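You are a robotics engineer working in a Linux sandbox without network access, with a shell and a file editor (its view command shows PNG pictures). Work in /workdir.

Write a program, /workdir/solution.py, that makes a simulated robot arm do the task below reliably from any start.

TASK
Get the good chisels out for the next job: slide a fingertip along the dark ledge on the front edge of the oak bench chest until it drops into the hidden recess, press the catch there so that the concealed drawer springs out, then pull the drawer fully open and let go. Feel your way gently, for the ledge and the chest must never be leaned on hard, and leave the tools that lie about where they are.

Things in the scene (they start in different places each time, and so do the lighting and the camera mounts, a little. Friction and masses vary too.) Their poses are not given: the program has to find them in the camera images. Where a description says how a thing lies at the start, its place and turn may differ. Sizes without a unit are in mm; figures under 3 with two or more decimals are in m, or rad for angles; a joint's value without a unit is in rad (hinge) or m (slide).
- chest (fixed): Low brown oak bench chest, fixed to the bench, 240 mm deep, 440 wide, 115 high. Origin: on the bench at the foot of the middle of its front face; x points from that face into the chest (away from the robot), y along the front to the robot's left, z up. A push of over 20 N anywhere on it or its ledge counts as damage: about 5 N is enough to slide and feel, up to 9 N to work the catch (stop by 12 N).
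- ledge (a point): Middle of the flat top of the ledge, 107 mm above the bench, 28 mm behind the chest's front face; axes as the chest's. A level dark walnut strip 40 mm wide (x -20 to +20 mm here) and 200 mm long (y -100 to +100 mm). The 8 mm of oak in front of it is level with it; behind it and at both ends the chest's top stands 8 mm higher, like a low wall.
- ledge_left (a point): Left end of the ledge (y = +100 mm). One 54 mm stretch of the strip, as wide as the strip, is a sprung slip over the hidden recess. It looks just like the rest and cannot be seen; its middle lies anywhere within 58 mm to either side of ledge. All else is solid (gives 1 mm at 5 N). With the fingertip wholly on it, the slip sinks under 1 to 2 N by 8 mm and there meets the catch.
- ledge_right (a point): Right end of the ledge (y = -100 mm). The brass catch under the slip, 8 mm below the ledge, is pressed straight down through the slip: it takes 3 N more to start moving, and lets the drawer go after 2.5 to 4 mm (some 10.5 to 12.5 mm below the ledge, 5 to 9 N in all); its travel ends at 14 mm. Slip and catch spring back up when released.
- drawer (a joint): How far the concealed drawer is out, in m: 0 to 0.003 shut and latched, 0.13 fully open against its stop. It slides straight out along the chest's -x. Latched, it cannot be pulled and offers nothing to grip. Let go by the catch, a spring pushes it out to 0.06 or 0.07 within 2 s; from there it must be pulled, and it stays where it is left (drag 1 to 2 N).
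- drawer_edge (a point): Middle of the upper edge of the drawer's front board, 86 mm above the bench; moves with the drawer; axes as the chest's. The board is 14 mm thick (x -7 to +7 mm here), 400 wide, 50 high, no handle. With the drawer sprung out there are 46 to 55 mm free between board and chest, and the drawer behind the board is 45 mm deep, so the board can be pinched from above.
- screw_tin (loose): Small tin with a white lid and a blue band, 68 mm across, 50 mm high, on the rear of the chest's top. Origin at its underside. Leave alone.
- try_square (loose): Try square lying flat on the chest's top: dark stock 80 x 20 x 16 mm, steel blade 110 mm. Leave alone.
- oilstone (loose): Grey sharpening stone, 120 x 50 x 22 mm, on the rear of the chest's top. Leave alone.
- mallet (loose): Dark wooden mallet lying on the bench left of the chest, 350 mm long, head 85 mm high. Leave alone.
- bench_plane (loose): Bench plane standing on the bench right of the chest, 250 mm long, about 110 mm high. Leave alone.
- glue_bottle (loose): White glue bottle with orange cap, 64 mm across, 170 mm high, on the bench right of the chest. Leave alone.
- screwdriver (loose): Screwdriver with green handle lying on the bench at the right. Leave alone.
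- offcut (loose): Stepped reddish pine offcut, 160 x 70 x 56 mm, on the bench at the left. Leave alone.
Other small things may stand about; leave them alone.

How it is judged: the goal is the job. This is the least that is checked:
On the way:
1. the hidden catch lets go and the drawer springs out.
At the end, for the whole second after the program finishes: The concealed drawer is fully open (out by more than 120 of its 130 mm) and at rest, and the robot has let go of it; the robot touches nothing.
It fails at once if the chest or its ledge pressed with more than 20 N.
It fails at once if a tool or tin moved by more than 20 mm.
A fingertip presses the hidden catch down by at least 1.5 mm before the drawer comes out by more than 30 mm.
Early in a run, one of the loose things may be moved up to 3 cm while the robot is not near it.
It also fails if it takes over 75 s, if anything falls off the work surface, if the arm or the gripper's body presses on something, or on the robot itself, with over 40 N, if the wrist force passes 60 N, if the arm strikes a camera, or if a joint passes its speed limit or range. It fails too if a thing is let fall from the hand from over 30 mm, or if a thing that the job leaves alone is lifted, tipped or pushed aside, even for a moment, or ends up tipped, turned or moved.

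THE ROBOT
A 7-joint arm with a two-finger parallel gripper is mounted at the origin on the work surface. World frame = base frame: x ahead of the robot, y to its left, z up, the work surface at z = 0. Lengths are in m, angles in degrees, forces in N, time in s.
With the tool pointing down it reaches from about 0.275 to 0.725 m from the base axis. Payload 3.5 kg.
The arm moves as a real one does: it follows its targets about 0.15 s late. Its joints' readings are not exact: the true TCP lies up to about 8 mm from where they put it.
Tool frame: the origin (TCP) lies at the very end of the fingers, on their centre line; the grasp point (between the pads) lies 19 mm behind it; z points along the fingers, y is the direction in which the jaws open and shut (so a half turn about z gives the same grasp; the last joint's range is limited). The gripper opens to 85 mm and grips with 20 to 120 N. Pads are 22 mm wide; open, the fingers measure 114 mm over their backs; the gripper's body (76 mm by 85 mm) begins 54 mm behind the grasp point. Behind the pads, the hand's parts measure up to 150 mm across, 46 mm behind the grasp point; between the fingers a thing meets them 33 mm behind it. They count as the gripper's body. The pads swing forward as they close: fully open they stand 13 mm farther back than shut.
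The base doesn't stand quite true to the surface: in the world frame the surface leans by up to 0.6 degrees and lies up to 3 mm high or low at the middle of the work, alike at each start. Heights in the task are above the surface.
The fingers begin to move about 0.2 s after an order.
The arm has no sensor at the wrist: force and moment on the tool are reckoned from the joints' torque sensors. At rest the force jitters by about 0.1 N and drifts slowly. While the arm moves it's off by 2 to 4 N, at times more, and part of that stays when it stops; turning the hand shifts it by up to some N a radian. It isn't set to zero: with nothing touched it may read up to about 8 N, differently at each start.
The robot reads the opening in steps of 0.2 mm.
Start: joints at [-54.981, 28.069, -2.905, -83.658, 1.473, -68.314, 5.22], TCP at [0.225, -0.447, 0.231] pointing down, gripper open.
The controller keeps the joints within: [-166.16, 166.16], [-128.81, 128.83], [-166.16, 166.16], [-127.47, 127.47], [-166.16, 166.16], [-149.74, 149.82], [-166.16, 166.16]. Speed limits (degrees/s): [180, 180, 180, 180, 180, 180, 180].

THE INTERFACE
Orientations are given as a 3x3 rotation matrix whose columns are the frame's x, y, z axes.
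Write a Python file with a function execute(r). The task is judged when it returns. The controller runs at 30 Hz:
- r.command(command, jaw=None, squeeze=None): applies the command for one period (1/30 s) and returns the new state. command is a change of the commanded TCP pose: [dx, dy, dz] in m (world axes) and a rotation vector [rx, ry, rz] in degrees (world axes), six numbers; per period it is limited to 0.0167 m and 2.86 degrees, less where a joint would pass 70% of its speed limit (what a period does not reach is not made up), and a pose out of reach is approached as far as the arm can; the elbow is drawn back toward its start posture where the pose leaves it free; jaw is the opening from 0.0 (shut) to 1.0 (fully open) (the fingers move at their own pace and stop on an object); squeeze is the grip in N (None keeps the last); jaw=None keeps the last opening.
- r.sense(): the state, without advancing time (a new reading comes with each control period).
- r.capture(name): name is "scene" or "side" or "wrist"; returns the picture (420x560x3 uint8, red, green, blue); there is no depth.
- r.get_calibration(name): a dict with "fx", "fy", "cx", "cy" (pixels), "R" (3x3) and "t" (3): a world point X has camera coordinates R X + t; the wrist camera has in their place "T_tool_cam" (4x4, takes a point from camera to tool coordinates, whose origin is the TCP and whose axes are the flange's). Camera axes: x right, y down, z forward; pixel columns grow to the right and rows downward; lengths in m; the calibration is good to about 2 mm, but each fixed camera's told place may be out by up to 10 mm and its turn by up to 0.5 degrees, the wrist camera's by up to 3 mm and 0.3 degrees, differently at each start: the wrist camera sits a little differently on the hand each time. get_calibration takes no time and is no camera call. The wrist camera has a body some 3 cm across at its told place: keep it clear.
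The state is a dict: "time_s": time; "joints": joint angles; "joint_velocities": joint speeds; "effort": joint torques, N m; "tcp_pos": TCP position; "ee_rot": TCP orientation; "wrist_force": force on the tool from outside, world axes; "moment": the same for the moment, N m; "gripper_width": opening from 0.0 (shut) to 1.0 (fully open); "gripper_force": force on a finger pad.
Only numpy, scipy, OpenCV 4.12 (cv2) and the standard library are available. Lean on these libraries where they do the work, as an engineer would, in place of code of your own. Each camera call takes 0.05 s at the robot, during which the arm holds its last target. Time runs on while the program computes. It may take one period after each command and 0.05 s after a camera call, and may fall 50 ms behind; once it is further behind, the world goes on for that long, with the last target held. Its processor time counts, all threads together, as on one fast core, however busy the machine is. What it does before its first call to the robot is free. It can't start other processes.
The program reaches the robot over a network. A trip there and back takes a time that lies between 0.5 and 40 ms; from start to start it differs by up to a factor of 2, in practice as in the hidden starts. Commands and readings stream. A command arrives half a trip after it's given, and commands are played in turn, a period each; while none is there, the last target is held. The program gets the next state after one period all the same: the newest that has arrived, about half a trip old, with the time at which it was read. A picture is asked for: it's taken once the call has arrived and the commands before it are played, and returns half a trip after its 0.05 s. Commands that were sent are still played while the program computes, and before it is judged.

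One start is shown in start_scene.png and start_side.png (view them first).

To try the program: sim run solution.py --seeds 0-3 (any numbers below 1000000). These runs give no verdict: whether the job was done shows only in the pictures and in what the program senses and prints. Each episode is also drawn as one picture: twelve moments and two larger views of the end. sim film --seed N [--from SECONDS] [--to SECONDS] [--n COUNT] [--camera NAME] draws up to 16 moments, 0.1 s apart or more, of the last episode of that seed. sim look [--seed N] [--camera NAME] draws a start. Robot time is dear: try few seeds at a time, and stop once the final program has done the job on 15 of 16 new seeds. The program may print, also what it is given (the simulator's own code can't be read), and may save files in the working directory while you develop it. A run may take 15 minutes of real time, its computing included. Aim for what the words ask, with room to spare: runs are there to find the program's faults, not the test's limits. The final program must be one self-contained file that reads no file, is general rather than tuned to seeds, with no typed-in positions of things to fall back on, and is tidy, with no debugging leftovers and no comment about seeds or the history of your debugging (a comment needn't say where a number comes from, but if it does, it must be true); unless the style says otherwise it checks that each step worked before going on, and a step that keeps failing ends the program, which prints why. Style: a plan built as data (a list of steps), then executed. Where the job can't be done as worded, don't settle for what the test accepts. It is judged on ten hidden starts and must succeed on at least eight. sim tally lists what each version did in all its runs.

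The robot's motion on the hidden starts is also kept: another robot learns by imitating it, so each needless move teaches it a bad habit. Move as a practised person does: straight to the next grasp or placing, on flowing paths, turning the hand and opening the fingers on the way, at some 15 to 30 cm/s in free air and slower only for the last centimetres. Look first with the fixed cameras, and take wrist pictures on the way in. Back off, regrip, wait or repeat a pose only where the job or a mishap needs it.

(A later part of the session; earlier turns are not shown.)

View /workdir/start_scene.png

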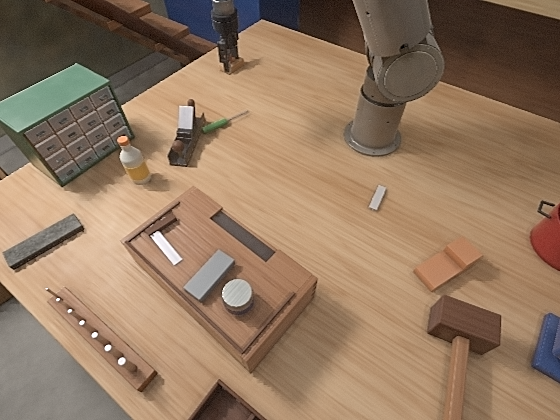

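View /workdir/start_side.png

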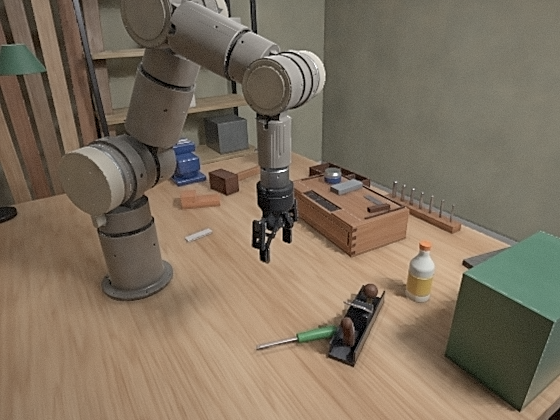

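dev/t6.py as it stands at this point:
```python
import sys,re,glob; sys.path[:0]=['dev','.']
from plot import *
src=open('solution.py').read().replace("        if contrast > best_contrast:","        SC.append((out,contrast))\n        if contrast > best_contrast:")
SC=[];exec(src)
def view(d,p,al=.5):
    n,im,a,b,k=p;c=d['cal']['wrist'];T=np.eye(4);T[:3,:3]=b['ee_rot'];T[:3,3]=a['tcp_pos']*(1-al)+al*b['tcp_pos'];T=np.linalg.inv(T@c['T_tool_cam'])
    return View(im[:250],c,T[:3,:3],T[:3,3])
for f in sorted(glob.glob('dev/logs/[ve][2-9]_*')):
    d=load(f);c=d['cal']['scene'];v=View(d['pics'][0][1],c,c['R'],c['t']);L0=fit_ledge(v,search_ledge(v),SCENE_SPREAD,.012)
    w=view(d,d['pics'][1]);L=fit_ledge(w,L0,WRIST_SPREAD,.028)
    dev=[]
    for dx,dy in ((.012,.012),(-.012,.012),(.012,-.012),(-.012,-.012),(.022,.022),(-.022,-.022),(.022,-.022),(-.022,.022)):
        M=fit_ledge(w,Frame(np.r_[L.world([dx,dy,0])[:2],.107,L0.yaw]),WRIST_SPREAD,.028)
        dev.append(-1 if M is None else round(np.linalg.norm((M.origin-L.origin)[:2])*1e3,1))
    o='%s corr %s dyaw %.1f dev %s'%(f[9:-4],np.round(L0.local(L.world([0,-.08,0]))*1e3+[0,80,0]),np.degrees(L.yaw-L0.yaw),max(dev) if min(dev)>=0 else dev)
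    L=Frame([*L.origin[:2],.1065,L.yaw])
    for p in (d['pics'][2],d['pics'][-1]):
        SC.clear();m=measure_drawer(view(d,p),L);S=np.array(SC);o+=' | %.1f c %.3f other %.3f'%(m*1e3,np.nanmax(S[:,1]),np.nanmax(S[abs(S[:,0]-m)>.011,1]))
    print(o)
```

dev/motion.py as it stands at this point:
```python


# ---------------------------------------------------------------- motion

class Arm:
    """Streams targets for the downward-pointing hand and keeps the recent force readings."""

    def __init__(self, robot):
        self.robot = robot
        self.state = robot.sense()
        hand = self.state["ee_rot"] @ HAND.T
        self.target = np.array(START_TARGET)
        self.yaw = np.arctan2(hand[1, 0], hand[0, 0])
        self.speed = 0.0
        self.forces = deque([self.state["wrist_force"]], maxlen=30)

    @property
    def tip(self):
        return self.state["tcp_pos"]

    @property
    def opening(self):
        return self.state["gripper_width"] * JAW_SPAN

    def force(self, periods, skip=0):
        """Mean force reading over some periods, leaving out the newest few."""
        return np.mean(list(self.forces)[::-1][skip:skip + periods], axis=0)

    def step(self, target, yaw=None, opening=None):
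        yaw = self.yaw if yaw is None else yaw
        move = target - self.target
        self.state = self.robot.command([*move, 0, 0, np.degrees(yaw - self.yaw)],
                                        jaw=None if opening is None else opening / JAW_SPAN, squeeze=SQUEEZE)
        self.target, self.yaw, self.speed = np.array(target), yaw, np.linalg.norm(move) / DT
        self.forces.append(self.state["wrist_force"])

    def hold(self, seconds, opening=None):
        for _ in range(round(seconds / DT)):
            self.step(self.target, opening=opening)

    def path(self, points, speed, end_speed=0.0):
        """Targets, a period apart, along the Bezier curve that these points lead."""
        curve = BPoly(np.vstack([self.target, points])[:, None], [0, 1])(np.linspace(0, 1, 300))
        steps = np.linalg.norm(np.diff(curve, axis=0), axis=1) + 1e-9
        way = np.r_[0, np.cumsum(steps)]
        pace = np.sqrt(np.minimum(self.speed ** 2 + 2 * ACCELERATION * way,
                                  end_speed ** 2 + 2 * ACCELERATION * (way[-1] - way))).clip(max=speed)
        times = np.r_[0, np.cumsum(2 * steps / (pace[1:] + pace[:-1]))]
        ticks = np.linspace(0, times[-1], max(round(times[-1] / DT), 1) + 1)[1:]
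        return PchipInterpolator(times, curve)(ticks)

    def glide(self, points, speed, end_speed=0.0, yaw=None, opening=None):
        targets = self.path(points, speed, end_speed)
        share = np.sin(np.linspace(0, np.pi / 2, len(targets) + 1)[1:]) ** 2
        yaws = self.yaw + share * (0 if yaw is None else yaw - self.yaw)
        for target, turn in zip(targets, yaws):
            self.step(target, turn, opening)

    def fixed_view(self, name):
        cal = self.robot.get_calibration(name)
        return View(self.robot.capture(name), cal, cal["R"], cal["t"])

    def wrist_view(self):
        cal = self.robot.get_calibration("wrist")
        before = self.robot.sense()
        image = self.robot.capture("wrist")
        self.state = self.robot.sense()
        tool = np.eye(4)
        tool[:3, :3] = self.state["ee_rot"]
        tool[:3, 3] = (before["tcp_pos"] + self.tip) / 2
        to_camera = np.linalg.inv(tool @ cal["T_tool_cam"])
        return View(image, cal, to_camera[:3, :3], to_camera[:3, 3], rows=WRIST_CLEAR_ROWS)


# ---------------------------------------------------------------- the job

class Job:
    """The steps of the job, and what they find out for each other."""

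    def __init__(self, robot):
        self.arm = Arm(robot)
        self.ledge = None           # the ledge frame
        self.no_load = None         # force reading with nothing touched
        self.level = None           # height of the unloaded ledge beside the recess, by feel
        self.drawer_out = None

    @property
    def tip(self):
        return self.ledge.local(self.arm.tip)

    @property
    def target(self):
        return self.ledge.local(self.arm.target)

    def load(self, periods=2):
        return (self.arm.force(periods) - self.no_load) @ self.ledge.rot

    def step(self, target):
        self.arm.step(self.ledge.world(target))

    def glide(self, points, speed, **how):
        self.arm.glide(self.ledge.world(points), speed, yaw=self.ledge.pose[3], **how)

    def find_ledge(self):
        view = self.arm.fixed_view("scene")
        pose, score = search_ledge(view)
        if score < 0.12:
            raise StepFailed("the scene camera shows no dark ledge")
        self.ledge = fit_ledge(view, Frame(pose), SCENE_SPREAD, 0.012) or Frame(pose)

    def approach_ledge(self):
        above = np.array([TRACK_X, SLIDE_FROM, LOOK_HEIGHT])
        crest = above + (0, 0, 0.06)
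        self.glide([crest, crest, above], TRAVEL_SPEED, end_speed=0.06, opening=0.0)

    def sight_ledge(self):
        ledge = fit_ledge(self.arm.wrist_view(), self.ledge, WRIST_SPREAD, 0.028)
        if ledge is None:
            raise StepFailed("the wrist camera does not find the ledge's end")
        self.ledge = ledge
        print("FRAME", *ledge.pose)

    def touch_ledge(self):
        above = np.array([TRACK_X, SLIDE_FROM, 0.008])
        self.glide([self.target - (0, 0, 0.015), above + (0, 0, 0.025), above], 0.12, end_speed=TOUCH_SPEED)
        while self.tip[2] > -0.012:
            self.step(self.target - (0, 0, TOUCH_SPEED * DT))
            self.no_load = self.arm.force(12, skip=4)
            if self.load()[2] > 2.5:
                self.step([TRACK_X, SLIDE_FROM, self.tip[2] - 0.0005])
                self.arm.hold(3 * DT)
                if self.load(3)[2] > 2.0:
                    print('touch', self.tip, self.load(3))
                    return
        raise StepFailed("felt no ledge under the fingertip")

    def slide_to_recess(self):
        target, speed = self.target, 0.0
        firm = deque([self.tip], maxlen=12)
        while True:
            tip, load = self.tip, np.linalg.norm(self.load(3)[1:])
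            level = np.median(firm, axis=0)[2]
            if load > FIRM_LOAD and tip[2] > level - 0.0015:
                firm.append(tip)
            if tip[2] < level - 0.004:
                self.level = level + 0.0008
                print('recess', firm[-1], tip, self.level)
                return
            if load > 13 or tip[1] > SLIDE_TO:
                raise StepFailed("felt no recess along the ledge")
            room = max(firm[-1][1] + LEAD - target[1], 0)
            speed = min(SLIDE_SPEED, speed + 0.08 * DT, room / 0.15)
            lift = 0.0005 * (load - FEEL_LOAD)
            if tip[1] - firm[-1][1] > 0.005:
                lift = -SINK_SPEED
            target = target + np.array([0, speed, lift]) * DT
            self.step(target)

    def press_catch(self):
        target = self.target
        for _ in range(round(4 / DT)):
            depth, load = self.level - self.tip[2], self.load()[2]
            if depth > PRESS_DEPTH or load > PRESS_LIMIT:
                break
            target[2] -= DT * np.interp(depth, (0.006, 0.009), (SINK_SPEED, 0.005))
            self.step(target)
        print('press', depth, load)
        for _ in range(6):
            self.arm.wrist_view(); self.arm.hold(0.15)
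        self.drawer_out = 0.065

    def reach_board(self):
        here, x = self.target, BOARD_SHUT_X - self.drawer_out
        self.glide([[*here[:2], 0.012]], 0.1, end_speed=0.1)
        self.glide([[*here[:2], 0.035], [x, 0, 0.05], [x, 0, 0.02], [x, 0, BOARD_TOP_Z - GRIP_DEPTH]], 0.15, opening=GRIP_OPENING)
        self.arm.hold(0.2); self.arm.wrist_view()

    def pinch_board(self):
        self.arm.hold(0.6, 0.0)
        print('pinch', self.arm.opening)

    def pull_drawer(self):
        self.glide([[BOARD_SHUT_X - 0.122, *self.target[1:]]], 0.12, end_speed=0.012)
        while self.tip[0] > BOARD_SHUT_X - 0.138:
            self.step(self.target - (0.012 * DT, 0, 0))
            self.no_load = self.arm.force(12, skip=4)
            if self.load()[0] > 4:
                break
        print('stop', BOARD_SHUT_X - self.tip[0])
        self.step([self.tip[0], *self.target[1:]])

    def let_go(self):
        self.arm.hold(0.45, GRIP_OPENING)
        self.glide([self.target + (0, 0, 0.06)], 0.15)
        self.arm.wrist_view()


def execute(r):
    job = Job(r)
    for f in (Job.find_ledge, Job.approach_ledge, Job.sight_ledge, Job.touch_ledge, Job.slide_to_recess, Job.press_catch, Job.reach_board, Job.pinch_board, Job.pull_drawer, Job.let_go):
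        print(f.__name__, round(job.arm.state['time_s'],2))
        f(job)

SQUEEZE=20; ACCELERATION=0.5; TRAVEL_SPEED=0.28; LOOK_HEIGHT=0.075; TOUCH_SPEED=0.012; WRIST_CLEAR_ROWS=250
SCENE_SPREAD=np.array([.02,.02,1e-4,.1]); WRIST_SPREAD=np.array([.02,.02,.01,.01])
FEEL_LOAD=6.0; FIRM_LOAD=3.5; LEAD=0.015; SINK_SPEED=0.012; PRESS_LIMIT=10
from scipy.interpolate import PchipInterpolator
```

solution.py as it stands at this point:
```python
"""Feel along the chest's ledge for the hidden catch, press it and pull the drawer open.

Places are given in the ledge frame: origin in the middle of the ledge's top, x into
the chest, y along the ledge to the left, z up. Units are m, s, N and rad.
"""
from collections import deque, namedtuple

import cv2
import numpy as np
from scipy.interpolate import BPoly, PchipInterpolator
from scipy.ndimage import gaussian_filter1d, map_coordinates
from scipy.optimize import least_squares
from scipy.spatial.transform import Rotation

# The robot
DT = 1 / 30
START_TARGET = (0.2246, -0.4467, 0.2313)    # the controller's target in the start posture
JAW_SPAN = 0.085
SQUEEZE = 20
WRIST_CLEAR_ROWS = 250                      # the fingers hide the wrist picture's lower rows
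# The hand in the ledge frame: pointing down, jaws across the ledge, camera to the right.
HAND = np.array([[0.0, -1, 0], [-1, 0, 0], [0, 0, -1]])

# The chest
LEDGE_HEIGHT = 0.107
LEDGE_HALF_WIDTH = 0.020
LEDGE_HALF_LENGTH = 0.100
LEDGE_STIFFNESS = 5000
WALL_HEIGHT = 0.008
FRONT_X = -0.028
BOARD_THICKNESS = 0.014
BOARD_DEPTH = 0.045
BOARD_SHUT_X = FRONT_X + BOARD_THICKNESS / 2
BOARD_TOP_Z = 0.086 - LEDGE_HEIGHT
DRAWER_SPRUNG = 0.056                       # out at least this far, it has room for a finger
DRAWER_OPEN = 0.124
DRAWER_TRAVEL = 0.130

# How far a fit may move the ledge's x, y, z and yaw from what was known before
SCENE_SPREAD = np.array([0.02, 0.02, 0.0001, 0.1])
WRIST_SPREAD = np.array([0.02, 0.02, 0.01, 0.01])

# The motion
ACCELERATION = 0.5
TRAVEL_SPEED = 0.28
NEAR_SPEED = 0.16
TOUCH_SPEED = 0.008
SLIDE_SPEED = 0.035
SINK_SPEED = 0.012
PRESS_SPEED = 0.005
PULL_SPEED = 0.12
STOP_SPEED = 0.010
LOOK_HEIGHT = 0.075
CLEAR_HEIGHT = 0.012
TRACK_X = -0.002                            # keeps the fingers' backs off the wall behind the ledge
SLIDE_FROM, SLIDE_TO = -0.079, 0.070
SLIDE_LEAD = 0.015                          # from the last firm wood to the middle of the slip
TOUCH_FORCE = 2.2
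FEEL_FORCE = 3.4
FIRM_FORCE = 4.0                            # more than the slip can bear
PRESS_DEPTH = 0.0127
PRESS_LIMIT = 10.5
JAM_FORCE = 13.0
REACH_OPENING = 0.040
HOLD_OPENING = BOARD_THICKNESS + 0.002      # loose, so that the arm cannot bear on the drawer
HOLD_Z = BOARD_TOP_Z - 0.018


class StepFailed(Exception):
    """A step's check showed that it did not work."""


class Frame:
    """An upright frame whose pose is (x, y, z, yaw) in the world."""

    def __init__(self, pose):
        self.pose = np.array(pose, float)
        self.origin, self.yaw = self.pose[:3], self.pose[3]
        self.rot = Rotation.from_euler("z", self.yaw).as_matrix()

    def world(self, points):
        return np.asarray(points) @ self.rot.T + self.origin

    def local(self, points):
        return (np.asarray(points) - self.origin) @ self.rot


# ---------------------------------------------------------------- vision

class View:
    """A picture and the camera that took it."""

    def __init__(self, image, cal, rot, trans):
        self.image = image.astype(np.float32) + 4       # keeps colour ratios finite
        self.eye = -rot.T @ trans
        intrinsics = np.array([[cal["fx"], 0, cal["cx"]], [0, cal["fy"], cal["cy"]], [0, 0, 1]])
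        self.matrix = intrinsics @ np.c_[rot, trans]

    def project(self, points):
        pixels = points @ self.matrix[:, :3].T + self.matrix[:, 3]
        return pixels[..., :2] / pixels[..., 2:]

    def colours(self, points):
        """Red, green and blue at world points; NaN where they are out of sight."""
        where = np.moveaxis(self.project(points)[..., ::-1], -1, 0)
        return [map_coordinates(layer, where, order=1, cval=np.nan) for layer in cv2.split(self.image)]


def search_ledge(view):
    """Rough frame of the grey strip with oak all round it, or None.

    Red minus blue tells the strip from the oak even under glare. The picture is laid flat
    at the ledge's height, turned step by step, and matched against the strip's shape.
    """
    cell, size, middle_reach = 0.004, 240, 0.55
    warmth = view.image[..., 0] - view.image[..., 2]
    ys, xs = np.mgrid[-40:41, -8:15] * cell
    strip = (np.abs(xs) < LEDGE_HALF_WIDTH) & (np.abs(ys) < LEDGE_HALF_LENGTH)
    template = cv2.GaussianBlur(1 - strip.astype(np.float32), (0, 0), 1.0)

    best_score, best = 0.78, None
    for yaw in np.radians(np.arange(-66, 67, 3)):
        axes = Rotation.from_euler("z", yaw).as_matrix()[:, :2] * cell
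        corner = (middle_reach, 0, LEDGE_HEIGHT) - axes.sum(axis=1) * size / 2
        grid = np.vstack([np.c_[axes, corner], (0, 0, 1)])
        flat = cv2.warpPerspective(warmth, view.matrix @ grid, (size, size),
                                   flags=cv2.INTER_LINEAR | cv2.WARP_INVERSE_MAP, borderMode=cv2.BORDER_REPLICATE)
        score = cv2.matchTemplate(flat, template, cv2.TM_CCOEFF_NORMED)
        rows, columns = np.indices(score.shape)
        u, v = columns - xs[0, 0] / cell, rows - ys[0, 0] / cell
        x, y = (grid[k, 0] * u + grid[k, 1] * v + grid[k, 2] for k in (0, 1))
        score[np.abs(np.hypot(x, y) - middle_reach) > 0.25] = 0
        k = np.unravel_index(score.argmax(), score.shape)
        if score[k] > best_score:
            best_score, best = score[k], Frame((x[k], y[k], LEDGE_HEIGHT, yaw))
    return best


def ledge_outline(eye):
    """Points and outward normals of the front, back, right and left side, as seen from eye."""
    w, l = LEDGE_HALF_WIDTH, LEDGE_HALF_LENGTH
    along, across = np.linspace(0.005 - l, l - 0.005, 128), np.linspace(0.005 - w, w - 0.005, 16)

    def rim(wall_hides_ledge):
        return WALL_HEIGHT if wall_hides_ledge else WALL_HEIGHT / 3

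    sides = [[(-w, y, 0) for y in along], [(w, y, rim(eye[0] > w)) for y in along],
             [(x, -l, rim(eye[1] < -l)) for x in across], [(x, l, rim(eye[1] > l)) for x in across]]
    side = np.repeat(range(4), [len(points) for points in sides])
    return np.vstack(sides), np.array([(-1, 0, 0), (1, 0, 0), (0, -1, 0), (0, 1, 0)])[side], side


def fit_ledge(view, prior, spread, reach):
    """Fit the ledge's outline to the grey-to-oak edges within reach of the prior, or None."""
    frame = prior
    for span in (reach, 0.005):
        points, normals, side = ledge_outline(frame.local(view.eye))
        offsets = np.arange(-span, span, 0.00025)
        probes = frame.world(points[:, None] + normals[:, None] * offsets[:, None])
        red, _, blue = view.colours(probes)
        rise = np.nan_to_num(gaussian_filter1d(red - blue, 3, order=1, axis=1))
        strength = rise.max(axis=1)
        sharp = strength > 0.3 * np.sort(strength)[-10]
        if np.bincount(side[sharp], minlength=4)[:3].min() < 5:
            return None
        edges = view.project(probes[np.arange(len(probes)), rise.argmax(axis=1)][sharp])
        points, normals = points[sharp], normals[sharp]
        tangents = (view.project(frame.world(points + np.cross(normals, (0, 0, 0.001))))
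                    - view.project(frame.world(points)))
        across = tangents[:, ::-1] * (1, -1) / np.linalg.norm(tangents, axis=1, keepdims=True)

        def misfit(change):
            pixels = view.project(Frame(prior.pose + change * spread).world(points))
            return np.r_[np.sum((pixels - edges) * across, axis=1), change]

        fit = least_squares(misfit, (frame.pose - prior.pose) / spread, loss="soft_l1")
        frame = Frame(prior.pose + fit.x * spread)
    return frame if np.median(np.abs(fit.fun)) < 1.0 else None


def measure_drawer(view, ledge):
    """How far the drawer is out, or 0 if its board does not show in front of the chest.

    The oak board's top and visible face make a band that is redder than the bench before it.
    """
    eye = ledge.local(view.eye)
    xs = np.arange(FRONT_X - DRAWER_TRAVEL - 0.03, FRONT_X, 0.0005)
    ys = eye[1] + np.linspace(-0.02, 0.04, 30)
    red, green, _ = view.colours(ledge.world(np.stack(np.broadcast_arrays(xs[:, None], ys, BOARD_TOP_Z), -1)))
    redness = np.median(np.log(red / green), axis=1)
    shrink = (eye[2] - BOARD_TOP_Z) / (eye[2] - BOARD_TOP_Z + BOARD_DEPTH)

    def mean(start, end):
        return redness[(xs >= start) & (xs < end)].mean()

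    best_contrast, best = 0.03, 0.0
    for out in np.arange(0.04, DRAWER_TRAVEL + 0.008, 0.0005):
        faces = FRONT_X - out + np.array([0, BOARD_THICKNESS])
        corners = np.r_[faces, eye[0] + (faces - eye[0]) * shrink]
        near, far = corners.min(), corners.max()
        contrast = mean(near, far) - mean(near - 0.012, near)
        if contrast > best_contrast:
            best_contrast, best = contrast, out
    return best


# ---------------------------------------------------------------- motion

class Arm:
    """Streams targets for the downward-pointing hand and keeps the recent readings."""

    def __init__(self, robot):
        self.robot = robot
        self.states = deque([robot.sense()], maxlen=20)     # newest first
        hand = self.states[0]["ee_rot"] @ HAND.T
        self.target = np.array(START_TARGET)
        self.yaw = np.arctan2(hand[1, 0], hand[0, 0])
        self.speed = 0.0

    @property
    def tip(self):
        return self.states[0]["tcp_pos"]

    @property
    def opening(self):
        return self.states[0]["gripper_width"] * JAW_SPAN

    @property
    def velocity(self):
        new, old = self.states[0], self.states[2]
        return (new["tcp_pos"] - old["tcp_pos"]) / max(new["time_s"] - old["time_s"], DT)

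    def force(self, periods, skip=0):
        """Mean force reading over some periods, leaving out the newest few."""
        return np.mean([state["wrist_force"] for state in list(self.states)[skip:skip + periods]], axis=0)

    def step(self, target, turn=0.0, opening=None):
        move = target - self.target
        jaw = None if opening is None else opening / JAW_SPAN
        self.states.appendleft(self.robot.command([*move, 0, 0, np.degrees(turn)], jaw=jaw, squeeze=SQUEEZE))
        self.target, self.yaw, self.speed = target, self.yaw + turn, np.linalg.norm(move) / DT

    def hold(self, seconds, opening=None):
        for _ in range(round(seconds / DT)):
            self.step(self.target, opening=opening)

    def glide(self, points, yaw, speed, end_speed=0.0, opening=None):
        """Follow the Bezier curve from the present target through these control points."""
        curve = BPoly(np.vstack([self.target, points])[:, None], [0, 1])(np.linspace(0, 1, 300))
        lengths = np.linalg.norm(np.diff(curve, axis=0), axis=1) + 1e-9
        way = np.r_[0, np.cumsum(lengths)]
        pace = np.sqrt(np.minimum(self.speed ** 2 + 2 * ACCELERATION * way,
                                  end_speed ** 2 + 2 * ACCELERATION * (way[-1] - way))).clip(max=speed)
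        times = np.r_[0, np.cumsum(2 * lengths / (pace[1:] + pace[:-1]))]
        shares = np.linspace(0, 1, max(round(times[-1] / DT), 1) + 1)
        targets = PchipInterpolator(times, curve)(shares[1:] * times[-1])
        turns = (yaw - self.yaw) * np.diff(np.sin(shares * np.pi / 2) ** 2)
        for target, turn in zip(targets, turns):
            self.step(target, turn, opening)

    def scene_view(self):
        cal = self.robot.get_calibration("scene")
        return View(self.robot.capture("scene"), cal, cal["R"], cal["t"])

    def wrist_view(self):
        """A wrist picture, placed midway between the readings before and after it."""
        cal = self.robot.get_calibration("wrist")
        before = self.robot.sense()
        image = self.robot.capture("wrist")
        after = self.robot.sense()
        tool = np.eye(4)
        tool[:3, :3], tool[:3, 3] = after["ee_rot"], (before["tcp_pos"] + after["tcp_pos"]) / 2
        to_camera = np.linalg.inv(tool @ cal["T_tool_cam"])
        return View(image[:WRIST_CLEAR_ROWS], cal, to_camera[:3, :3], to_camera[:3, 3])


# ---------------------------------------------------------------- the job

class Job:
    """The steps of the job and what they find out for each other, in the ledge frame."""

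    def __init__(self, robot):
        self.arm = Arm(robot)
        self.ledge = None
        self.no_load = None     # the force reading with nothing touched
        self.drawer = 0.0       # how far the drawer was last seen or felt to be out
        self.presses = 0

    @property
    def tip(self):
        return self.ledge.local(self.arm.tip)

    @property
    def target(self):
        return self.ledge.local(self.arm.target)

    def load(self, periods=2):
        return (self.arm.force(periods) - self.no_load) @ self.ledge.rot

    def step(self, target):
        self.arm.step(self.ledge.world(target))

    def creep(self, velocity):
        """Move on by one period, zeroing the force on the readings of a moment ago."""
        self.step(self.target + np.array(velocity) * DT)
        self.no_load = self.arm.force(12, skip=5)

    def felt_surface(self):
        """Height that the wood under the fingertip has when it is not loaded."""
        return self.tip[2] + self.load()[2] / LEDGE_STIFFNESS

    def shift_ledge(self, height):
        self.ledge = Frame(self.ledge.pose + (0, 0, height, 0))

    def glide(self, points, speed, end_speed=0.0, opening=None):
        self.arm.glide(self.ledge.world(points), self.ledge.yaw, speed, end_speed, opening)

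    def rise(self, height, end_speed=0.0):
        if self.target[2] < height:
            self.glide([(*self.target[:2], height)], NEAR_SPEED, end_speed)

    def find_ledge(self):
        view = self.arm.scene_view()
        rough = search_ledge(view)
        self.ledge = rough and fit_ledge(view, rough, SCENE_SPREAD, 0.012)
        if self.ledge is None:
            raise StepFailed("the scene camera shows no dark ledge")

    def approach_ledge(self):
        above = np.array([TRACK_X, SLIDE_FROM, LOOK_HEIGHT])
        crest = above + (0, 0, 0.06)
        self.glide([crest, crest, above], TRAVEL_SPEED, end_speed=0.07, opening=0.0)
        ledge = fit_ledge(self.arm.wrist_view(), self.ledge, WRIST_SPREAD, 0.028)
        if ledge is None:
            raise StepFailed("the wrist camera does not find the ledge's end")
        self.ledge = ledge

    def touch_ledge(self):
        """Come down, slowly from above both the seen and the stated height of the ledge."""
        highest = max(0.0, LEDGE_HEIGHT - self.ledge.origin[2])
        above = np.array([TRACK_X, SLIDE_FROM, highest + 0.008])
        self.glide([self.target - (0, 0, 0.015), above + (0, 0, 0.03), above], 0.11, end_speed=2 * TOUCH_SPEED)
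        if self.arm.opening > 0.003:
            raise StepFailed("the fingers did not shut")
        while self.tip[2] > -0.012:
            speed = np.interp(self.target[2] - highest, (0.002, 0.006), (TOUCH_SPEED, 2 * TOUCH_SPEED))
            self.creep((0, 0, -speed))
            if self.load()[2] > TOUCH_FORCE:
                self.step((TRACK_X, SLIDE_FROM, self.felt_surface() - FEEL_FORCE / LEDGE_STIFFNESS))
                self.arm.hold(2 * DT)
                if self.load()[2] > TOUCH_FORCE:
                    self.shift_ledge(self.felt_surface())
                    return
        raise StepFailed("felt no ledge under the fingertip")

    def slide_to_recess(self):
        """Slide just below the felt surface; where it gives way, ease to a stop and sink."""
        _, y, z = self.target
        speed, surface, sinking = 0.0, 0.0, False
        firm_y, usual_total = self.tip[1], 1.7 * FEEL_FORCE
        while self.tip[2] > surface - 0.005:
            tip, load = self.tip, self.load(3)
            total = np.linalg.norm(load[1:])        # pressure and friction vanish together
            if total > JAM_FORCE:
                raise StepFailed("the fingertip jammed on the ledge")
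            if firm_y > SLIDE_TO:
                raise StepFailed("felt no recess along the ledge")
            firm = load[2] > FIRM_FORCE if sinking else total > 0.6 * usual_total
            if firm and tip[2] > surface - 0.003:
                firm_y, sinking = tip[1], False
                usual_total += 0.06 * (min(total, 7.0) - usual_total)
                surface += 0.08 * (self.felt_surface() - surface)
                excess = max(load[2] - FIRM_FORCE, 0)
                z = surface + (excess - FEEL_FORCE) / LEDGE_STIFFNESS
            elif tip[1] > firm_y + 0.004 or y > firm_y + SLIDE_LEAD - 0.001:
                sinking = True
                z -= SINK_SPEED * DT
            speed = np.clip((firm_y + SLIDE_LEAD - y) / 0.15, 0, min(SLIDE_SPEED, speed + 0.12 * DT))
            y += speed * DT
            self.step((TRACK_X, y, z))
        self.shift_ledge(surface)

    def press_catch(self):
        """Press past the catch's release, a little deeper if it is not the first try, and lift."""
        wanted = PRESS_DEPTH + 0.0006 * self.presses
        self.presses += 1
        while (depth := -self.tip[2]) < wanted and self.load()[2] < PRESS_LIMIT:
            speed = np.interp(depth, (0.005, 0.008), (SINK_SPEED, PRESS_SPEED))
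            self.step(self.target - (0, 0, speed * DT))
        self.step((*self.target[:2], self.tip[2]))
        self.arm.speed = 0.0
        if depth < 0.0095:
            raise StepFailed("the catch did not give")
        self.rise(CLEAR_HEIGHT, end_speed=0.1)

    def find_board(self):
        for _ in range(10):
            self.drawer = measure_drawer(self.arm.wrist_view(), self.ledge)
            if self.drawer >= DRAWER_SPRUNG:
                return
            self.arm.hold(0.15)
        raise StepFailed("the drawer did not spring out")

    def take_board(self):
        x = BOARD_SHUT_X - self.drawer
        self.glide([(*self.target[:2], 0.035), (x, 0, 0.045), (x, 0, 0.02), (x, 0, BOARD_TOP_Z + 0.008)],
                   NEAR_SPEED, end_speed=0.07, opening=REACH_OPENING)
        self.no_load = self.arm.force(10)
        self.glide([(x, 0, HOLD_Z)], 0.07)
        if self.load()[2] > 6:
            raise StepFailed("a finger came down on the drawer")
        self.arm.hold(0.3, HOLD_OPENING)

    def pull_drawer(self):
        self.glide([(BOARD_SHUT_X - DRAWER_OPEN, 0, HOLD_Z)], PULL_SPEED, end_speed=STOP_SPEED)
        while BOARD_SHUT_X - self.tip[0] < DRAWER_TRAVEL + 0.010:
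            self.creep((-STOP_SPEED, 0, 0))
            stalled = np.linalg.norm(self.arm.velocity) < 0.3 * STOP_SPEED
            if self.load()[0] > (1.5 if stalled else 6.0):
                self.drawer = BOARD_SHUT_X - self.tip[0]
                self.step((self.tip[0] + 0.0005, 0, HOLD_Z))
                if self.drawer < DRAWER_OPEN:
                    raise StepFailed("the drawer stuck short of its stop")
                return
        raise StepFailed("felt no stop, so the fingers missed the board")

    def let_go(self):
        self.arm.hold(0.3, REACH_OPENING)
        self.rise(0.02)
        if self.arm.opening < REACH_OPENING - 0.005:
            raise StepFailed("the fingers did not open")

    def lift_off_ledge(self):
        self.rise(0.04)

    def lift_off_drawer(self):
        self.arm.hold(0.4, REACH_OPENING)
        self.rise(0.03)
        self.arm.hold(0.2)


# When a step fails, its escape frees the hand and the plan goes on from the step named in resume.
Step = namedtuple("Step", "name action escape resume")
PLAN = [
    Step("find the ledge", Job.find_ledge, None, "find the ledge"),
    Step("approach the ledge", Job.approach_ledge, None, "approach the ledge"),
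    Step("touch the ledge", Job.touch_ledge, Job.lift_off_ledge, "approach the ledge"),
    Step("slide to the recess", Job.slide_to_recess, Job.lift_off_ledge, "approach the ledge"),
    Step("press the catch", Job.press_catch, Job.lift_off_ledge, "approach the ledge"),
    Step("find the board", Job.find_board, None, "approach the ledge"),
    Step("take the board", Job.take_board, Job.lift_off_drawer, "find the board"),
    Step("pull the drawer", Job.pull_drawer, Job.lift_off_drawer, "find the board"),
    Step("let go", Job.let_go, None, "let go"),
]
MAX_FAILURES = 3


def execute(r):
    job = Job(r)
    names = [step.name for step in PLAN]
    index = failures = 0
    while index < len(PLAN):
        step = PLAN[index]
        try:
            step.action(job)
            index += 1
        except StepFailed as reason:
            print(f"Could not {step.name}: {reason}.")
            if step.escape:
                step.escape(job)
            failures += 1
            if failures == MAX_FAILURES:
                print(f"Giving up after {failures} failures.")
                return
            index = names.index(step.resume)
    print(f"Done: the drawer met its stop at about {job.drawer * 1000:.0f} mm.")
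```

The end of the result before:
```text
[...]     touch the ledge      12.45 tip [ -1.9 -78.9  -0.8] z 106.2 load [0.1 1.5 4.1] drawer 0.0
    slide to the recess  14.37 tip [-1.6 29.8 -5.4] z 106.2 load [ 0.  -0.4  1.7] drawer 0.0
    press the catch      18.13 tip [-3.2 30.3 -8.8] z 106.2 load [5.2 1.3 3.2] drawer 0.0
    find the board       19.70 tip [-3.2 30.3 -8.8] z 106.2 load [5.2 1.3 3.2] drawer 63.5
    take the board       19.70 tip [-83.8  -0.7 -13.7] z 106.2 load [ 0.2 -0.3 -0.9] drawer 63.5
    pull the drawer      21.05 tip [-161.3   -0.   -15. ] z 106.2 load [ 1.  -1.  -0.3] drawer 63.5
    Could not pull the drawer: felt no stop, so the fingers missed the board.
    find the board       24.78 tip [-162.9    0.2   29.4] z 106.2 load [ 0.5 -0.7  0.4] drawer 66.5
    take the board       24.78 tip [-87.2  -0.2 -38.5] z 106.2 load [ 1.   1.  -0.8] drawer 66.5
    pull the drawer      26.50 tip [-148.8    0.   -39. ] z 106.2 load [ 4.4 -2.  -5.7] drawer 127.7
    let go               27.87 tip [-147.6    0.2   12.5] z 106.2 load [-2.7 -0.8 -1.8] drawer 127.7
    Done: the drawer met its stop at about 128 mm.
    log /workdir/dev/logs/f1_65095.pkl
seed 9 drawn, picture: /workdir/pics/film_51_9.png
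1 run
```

```bash
cd /workdir; python3 - <<'E'
s=open('solution.py').read()
def rep(a,b):
    global s
    assert s.count(a)==1,a
    s=s.replace(a,b)
rep("""        contrast = mean(near, far) - mean(near - 0.012, near)
""","""        contrast = min(mean(near, far) - mean(near - 0.012, near),
                       mean(near, near + 0.006) - mean(near - 0.006, near))
""")
rep("best_contrast, best = 0.03, 0.0","best_contrast, best = 0.025, 0.0")
rep("""    def glide(self, points, yaw, speed, end_speed=0.0, opening=None):
        \"\"\"Follow the Bezier curve from the present target through these control points.\"\"\"
""","""    def glide(self, points, yaw, speed, end_speed=0.0, opening=None, guarded=False):
        \"\"\"Follow the Bezier curve that leads from the present target by these control points.\"\"\"
""")
rep("""        for target, turn in zip(targets, turns):
            self.step(target, turn, opening)
""","""        free = self.force(5)
        for target, turn in zip(targets, turns):
            self.step(target, turn, opening)
            if guarded and np.linalg.norm(self.force(2) - free) > BUMP_FORCE:
                self.halt()
                raise StepFailed("the hand met something on its way")
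""")
rep("""    def hold(self, seconds""","""    def halt(self):
        \"\"\"Take the target back to where the hand is.\"\"\"
        self.step(self.tip)
        self.speed = 0.0

    def hold(self, seconds""")
rep("""        self.step((*self.target[:2], self.tip[2]))
        self.arm.speed = 0.0
""","""        self.arm.halt()
""")
rep("""    def glide(self, points, speed, end_speed=0.0, opening=None):
        self.arm.glide(self.ledge.world(points), self.ledge.yaw, speed, end_speed, opening)
""","""    def glide(self, points, speed, **how):
        self.arm.glide(self.ledge.world(points), self.ledge.yaw, speed, **how)
""")
rep("NEAR_SPEED, end_speed)","NEAR_SPEED, end_speed=end_speed)")
rep("""        self.no_load = self.arm.force(10)
        self.glide([(x, 0, HOLD_Z)], 0.07)
        if self.load()[2] > 6:
            raise StepFailed("a finger came down on the drawer")
        self.arm.hold(0.3, HOLD_OPENING)
""","""        self.glide([(x, 0, HOLD_Z)], 0.07, guarded=True)
        self.arm.hold(0.3, HOLD_OPENING)
        if self.tip[2] > HOLD_Z + 0.004:
            raise StepFailed("the fingers did not get down round the board")
""")
rep("PULL_SPEED, end_speed=STOP_SPEED)","PULL_SPEED, end_speed=STOP_SPEED, guarded=True)")
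rep("""        self.glide([self.target - (0, 0, 0.015), above + (0, 0, 0.03), above], 0.11, end_speed=2 * TOUCH_SPEED)
""","""        self.glide([self.target - (0, 0, 0.015), above + (0, 0, 0.03), above], 0.11,
                   end_speed=2 * TOUCH_SPEED, guarded=True)
""")
rep("JAM_FORCE = 13.0\n","JAM_FORCE = 13.0\nBUMP_FORCE = 11.0\n")
open('solution.py','w').write(s)
E
python3 dev/t6.py | cut -d'|' -f2-; sed -n '/^# -* motion/,$p' solution.py
```

```text
 0.0 c 0.008 other 0.008 | 0.0 c 0.009 other 0.009
 0.0 c 0.002 other 0.002 | 0.0 c 0.009 other 0.009
 65.5 c 0.078 other 0.006 | 130.0 c 0.044 other -0.013
 64.5 c 0.077 other 0.013 | 130.5 c 0.067 other 0.008
 66.0 c 0.072 other 0.024 | 128.0 c 0.040 other 0.006
 65.0 c 0.062 other 0.004 | 129.5 c 0.054 other -0.005
 65.5 c 0.062 other 0.008 | 131.0 c 0.084 other 0.018
 66.0 c 0.099 other 0.018 | 126.0 c 0.086 other 0.017
 63.0 c 0.096 other 0.012 | 132.0 c 0.068 other 0.004
 64.5 c 0.058 other 0.030 | 126.0 c 0.044 other 0.002
 67.5 c 0.052 other 0.023 | 131.0 c 0.083 other 0.025
 65.5 c 0.062 other 0.005 | 129.5 c 0.058 other -0.002
 66.0 c 0.082 other 0.001 | 129.5 c 0.075 other 0.002
# ---------------------------------------------------------------- motion

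class Arm:
    """Streams targets for the downward-pointing hand and keeps the recent readings."""

    def __init__(self, robot):
        self.robot = robot
        self.states = deque([robot.sense()], maxlen=20)     # newest first
        hand = self.states[0]["ee_rot"] @ HAND.T
        self.target = np.array(START_TARGET)
        self.yaw = np.arctan2(hand[1, 0], hand[0, 0])
        self.speed = 0.0

    @property
    def tip(self):
        return self.states[0]["tcp_pos"]

    @property
    def opening(self):
        return self.states[0]["gripper_width"] * JAW_SPAN

    @property
    def velocity(self):
        new, old = self.states[0], self.states[2]
        return (new["tcp_pos"] - old["tcp_pos"]) / max(new["time_s"] - old["time_s"], DT)

    def force(self, periods, skip=0):
        """Mean force reading over some periods, leaving out the newest few."""
        return np.mean([state["wrist_force"] for state in list(self.states)[skip:skip + periods]], axis=0)

    def step(self, target, turn=0.0, opening=None):
        move = target - self.target
        jaw = None if opening is None else opening / JAW_SPAN
        self.states.appendleft(self.robot.command([*move, 0, 0, np.degrees(turn)], jaw=jaw, squeeze=SQUEEZE))
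        self.target, self.yaw, self.speed = target, self.yaw + turn, np.linalg.norm(move) / DT

    def halt(self):
        """Take the target back to where the hand is."""
        self.step(self.tip)
        self.speed = 0.0

    def hold(self, seconds, opening=None):
        for _ in range(round(seconds / DT)):
            self.step(self.target, opening=opening)

    def glide(self, points, yaw, speed, end_speed=0.0, opening=None, guarded=False):
        """Follow the Bezier curve that leads from the present target by these control points."""
        curve = BPoly(np.vstack([self.target, points])[:, None], [0, 1])(np.linspace(0, 1, 300))
        lengths = np.linalg.norm(np.diff(curve, axis=0), axis=1) + 1e-9
        way = np.r_[0, np.cumsum(lengths)]
        pace = np.sqrt(np.minimum(self.speed ** 2 + 2 * ACCELERATION * way,
                                  end_speed ** 2 + 2 * ACCELERATION * (way[-1] - way))).clip(max=speed)
        times = np.r_[0, np.cumsum(2 * lengths / (pace[1:] + pace[:-1]))]
        shares = np.linspace(0, 1, max(round(times[-1] / DT), 1) + 1)
        targets = PchipInterpolator(times, curve)(shares[1:] * times[-1])
        turns = (yaw - self.yaw) * np.diff(np.sin(shares * np.pi / 2) ** 2)
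        free = self.force(5)
        for target, turn in zip(targets, turns):
            self.step(target, turn, opening)
            if guarded and np.linalg.norm(self.force(2) - free) > BUMP_FORCE:
                self.halt()
                raise StepFailed("the hand met something on its way")

    def scene_view(self):
        cal = self.robot.get_calibration("scene")
        return View(self.robot.capture("scene"), cal, cal["R"], cal["t"])

    def wrist_view(self):
        """A wrist picture, placed midway between the readings before and after it."""
        cal = self.robot.get_calibration("wrist")
        before = self.robot.sense()
        image = self.robot.capture("wrist")
        after = self.robot.sense()
        tool = np.eye(4)
        tool[:3, :3], tool[:3, 3] = after["ee_rot"], (before["tcp_pos"] + after["tcp_pos"]) / 2
        to_camera = np.linalg.inv(tool @ cal["T_tool_cam"])
        return View(image[:WRIST_CLEAR_ROWS], cal, to_camera[:3, :3], to_camera[:3, 3])


# ---------------------------------------------------------------- the job

class Job:
    """The steps of the job and what they find out for each other, in the ledge frame."""

    def __init__(self, robot):
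        self.arm = Arm(robot)
        self.ledge = None
        self.no_load = None     # the force reading with nothing touched
        self.drawer = 0.0       # how far the drawer was last seen or felt to be out
        self.presses = 0

    @property
    def tip(self):
        return self.ledge.local(self.arm.tip)

    @property
    def target(self):
        return self.ledge.local(self.arm.target)

    def load(self, periods=2):
        return (self.arm.force(periods) - self.no_load) @ self.ledge.rot

    def step(self, target):
        self.arm.step(self.ledge.world(target))

    def creep(self, velocity):
        """Move on by one period, zeroing the force on the readings of a moment ago."""
        self.step(self.target + np.array(velocity) * DT)
        self.no_load = self.arm.force(12, skip=5)

    def felt_surface(self):
        """Height that the wood under the fingertip has when it is not loaded."""
        return self.tip[2] + self.load()[2] / LEDGE_STIFFNESS

    def shift_ledge(self, height):
        self.ledge = Frame(self.ledge.pose + (0, 0, height, 0))

    def glide(self, points, speed, **how):
        self.arm.glide(self.ledge.world(points), self.ledge.yaw, speed, **how)

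    def rise(self, height, end_speed=0.0):
        if self.target[2] < height:
            self.glide([(*self.target[:2], height)], NEAR_SPEED, end_speed=end_speed)

    def find_ledge(self):
        view = self.arm.scene_view()
        rough = search_ledge(view)
        self.ledge = rough and fit_ledge(view, rough, SCENE_SPREAD, 0.012)
        if self.ledge is None:
            raise StepFailed("the scene camera shows no dark ledge")

    def approach_ledge(self):
        above = np.array([TRACK_X, SLIDE_FROM, LOOK_HEIGHT])
        crest = above + (0, 0, 0.06)
        self.glide([crest, crest, above], TRAVEL_SPEED, end_speed=0.07, opening=0.0)
        ledge = fit_ledge(self.arm.wrist_view(), self.ledge, WRIST_SPREAD, 0.028)
        if ledge is None:
            raise StepFailed("the wrist camera does not find the ledge's end")
        self.ledge = ledge

    def touch_ledge(self):
        """Come down, slowly from above both the seen and the stated height of the ledge."""
        highest = max(0.0, LEDGE_HEIGHT - self.ledge.origin[2])
        above = np.array([TRACK_X, SLIDE_FROM, highest + 0.008])
        self.glide([self.target - (0, 0, 0.015), above + (0, 0, 0.03), above], 0.11,
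                   end_speed=2 * TOUCH_SPEED, guarded=True)
        if self.arm.opening > 0.003:
            raise StepFailed("the fingers did not shut")
        while self.tip[2] > -0.012:
            speed = np.interp(self.target[2] - highest, (0.002, 0.006), (TOUCH_SPEED, 2 * TOUCH_SPEED))
            self.creep((0, 0, -speed))
            if self.load()[2] > TOUCH_FORCE:
                self.step((TRACK_X, SLIDE_FROM, self.felt_surface() - FEEL_FORCE / LEDGE_STIFFNESS))
                self.arm.hold(2 * DT)
                if self.load()[2] > TOUCH_FORCE:
                    self.shift_ledge(self.felt_surface())
                    return
        raise StepFailed("felt no ledge under the fingertip")

    def slide_to_recess(self):
        """Slide just below the felt surface; where it gives way, ease to a stop and sink."""
        _, y, z = self.target
        speed, surface, sinking = 0.0, 0.0, False
        firm_y, usual_total = self.tip[1], 1.7 * FEEL_FORCE
        while self.tip[2] > surface - 0.005:
            tip, load = self.tip, self.load(3)
            total = np.linalg.norm(load[1:])        # pressure and friction vanish together
            if total > JAM_FORCE:
                raise StepFailed("the fingertip jammed on the ledge")
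            if firm_y > SLIDE_TO:
                raise StepFailed("felt no recess along the ledge")
            firm = load[2] > FIRM_FORCE if sinking else total > 0.6 * usual_total
            if firm and tip[2] > surface - 0.003:
                firm_y, sinking = tip[1], False
                usual_total += 0.06 * (min(total, 7.0) - usual_total)
                surface += 0.08 * (self.felt_surface() - surface)
                excess = max(load[2] - FIRM_FORCE, 0)
                z = surface + (excess - FEEL_FORCE) / LEDGE_STIFFNESS
            elif tip[1] > firm_y + 0.004 or y > firm_y + SLIDE_LEAD - 0.001:
                sinking = True
                z -= SINK_SPEED * DT
            speed = np.clip((firm_y + SLIDE_LEAD - y) / 0.15, 0, min(SLIDE_SPEED, speed + 0.12 * DT))
            y += speed * DT
            self.step((TRACK_X, y, z))
        self.shift_ledge(surface)

    def press_catch(self):
        """Press past the catch's release, a little deeper if it is not the first try, and lift."""
        wanted = PRESS_DEPTH + 0.0006 * self.presses
        self.presses += 1
        while (depth := -self.tip[2]) < wanted and self.load()[2] < PRESS_LIMIT:
            speed = np.interp(depth, (0.005, 0.008), (SINK_SPEED, PRESS_SPEED))
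            self.step(self.target - (0, 0, speed * DT))
        self.arm.halt()
        if depth < 0.0095:
            raise StepFailed("the catch did not give")
        self.rise(CLEAR_HEIGHT, end_speed=0.1)

    def find_board(self):
        for _ in range(10):
            self.drawer = measure_drawer(self.arm.wrist_view(), self.ledge)
            if self.drawer >= DRAWER_SPRUNG:
                return
            self.arm.hold(0.15)
        raise StepFailed("the drawer did not spring out")

    def take_board(self):
        x = BOARD_SHUT_X - self.drawer
        self.glide([(*self.target[:2], 0.035), (x, 0, 0.045), (x, 0, 0.02), (x, 0, BOARD_TOP_Z + 0.008)],
                   NEAR_SPEED, end_speed=0.07, opening=REACH_OPENING)
        self.glide([(x, 0, HOLD_Z)], 0.07, guarded=True)
        self.arm.hold(0.3, HOLD_OPENING)
        if self.tip[2] > HOLD_Z + 0.004:
            raise StepFailed("the fingers did not get down round the board")

    def pull_drawer(self):
        self.glide([(BOARD_SHUT_X - DRAWER_OPEN, 0, HOLD_Z)], PULL_SPEED, end_speed=STOP_SPEED, guarded=True)
        while BOARD_SHUT_X - self.tip[0] < DRAWER_TRAVEL + 0.010:
            self.creep((-STOP_SPEED, 0, 0))
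            stalled = np.linalg.norm(self.arm.velocity) < 0.3 * STOP_SPEED
            if self.load()[0] > (1.5 if stalled else 6.0):
                self.drawer = BOARD_SHUT_X - self.tip[0]
                self.step((self.tip[0] + 0.0005, 0, HOLD_Z))
                if self.drawer < DRAWER_OPEN:
                    raise StepFailed("the drawer stuck short of its stop")
                return
        raise StepFailed("felt no stop, so the fingers missed the board")

    def let_go(self):
        self.arm.hold(0.3, REACH_OPENING)
        self.rise(0.02)
        if self.arm.opening < REACH_OPENING - 0.005:
            raise StepFailed("the fingers did not open")

    def lift_off_ledge(self):
        self.rise(0.04)

    def lift_off_drawer(self):
        self.arm.hold(0.4, REACH_OPENING)
        self.rise(0.03)
        self.arm.hold(0.2)


# When a step fails, its escape frees the hand and the plan goes on from the step named in resume.
Step = namedtuple("Step", "name action escape resume")
PLAN = [
    Step("find the ledge", Job.find_ledge, None, "find the ledge"),
    Step("approach the ledge", Job.approach_ledge, None, "approach the ledge"),
    Step("touch the ledge", Job.touch_ledge, Job.lift_off_ledge, "approach the ledge"),
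    Step("slide to the recess", Job.slide_to_recess, Job.lift_off_ledge, "approach the ledge"),
    Step("press the catch", Job.press_catch, Job.lift_off_ledge, "approach the ledge"),
    Step("find the board", Job.find_board, None, "approach the ledge"),
    Step("take the board", Job.take_board, Job.lift_off_drawer, "find the board"),
    Step("pull the drawer", Job.pull_drawer, Job.lift_off_drawer, "find the board"),
    Step("let go", Job.let_go, None, "let go"),
]
MAX_FAILURES = 3


def execute(r):
    job = Job(r)
    names = [step.name for step in PLAN]
    index = failures = 0
    while index < len(PLAN):
        step = PLAN[index]
        try:
            step.action(job)
            index += 1
        except StepFailed as reason:
            print(f"Could not {step.name}: {reason}.")
            if step.escape:
                step.escape(job)
            failures += 1
            if failures == MAX_FAILURES:
                print(f"Giving up after {failures} failures.")
                return
            index = names.index(step.resume)
    print(f"Done: the drawer met its stop at about {job.drawer * 1000:.0f} mm.")
```

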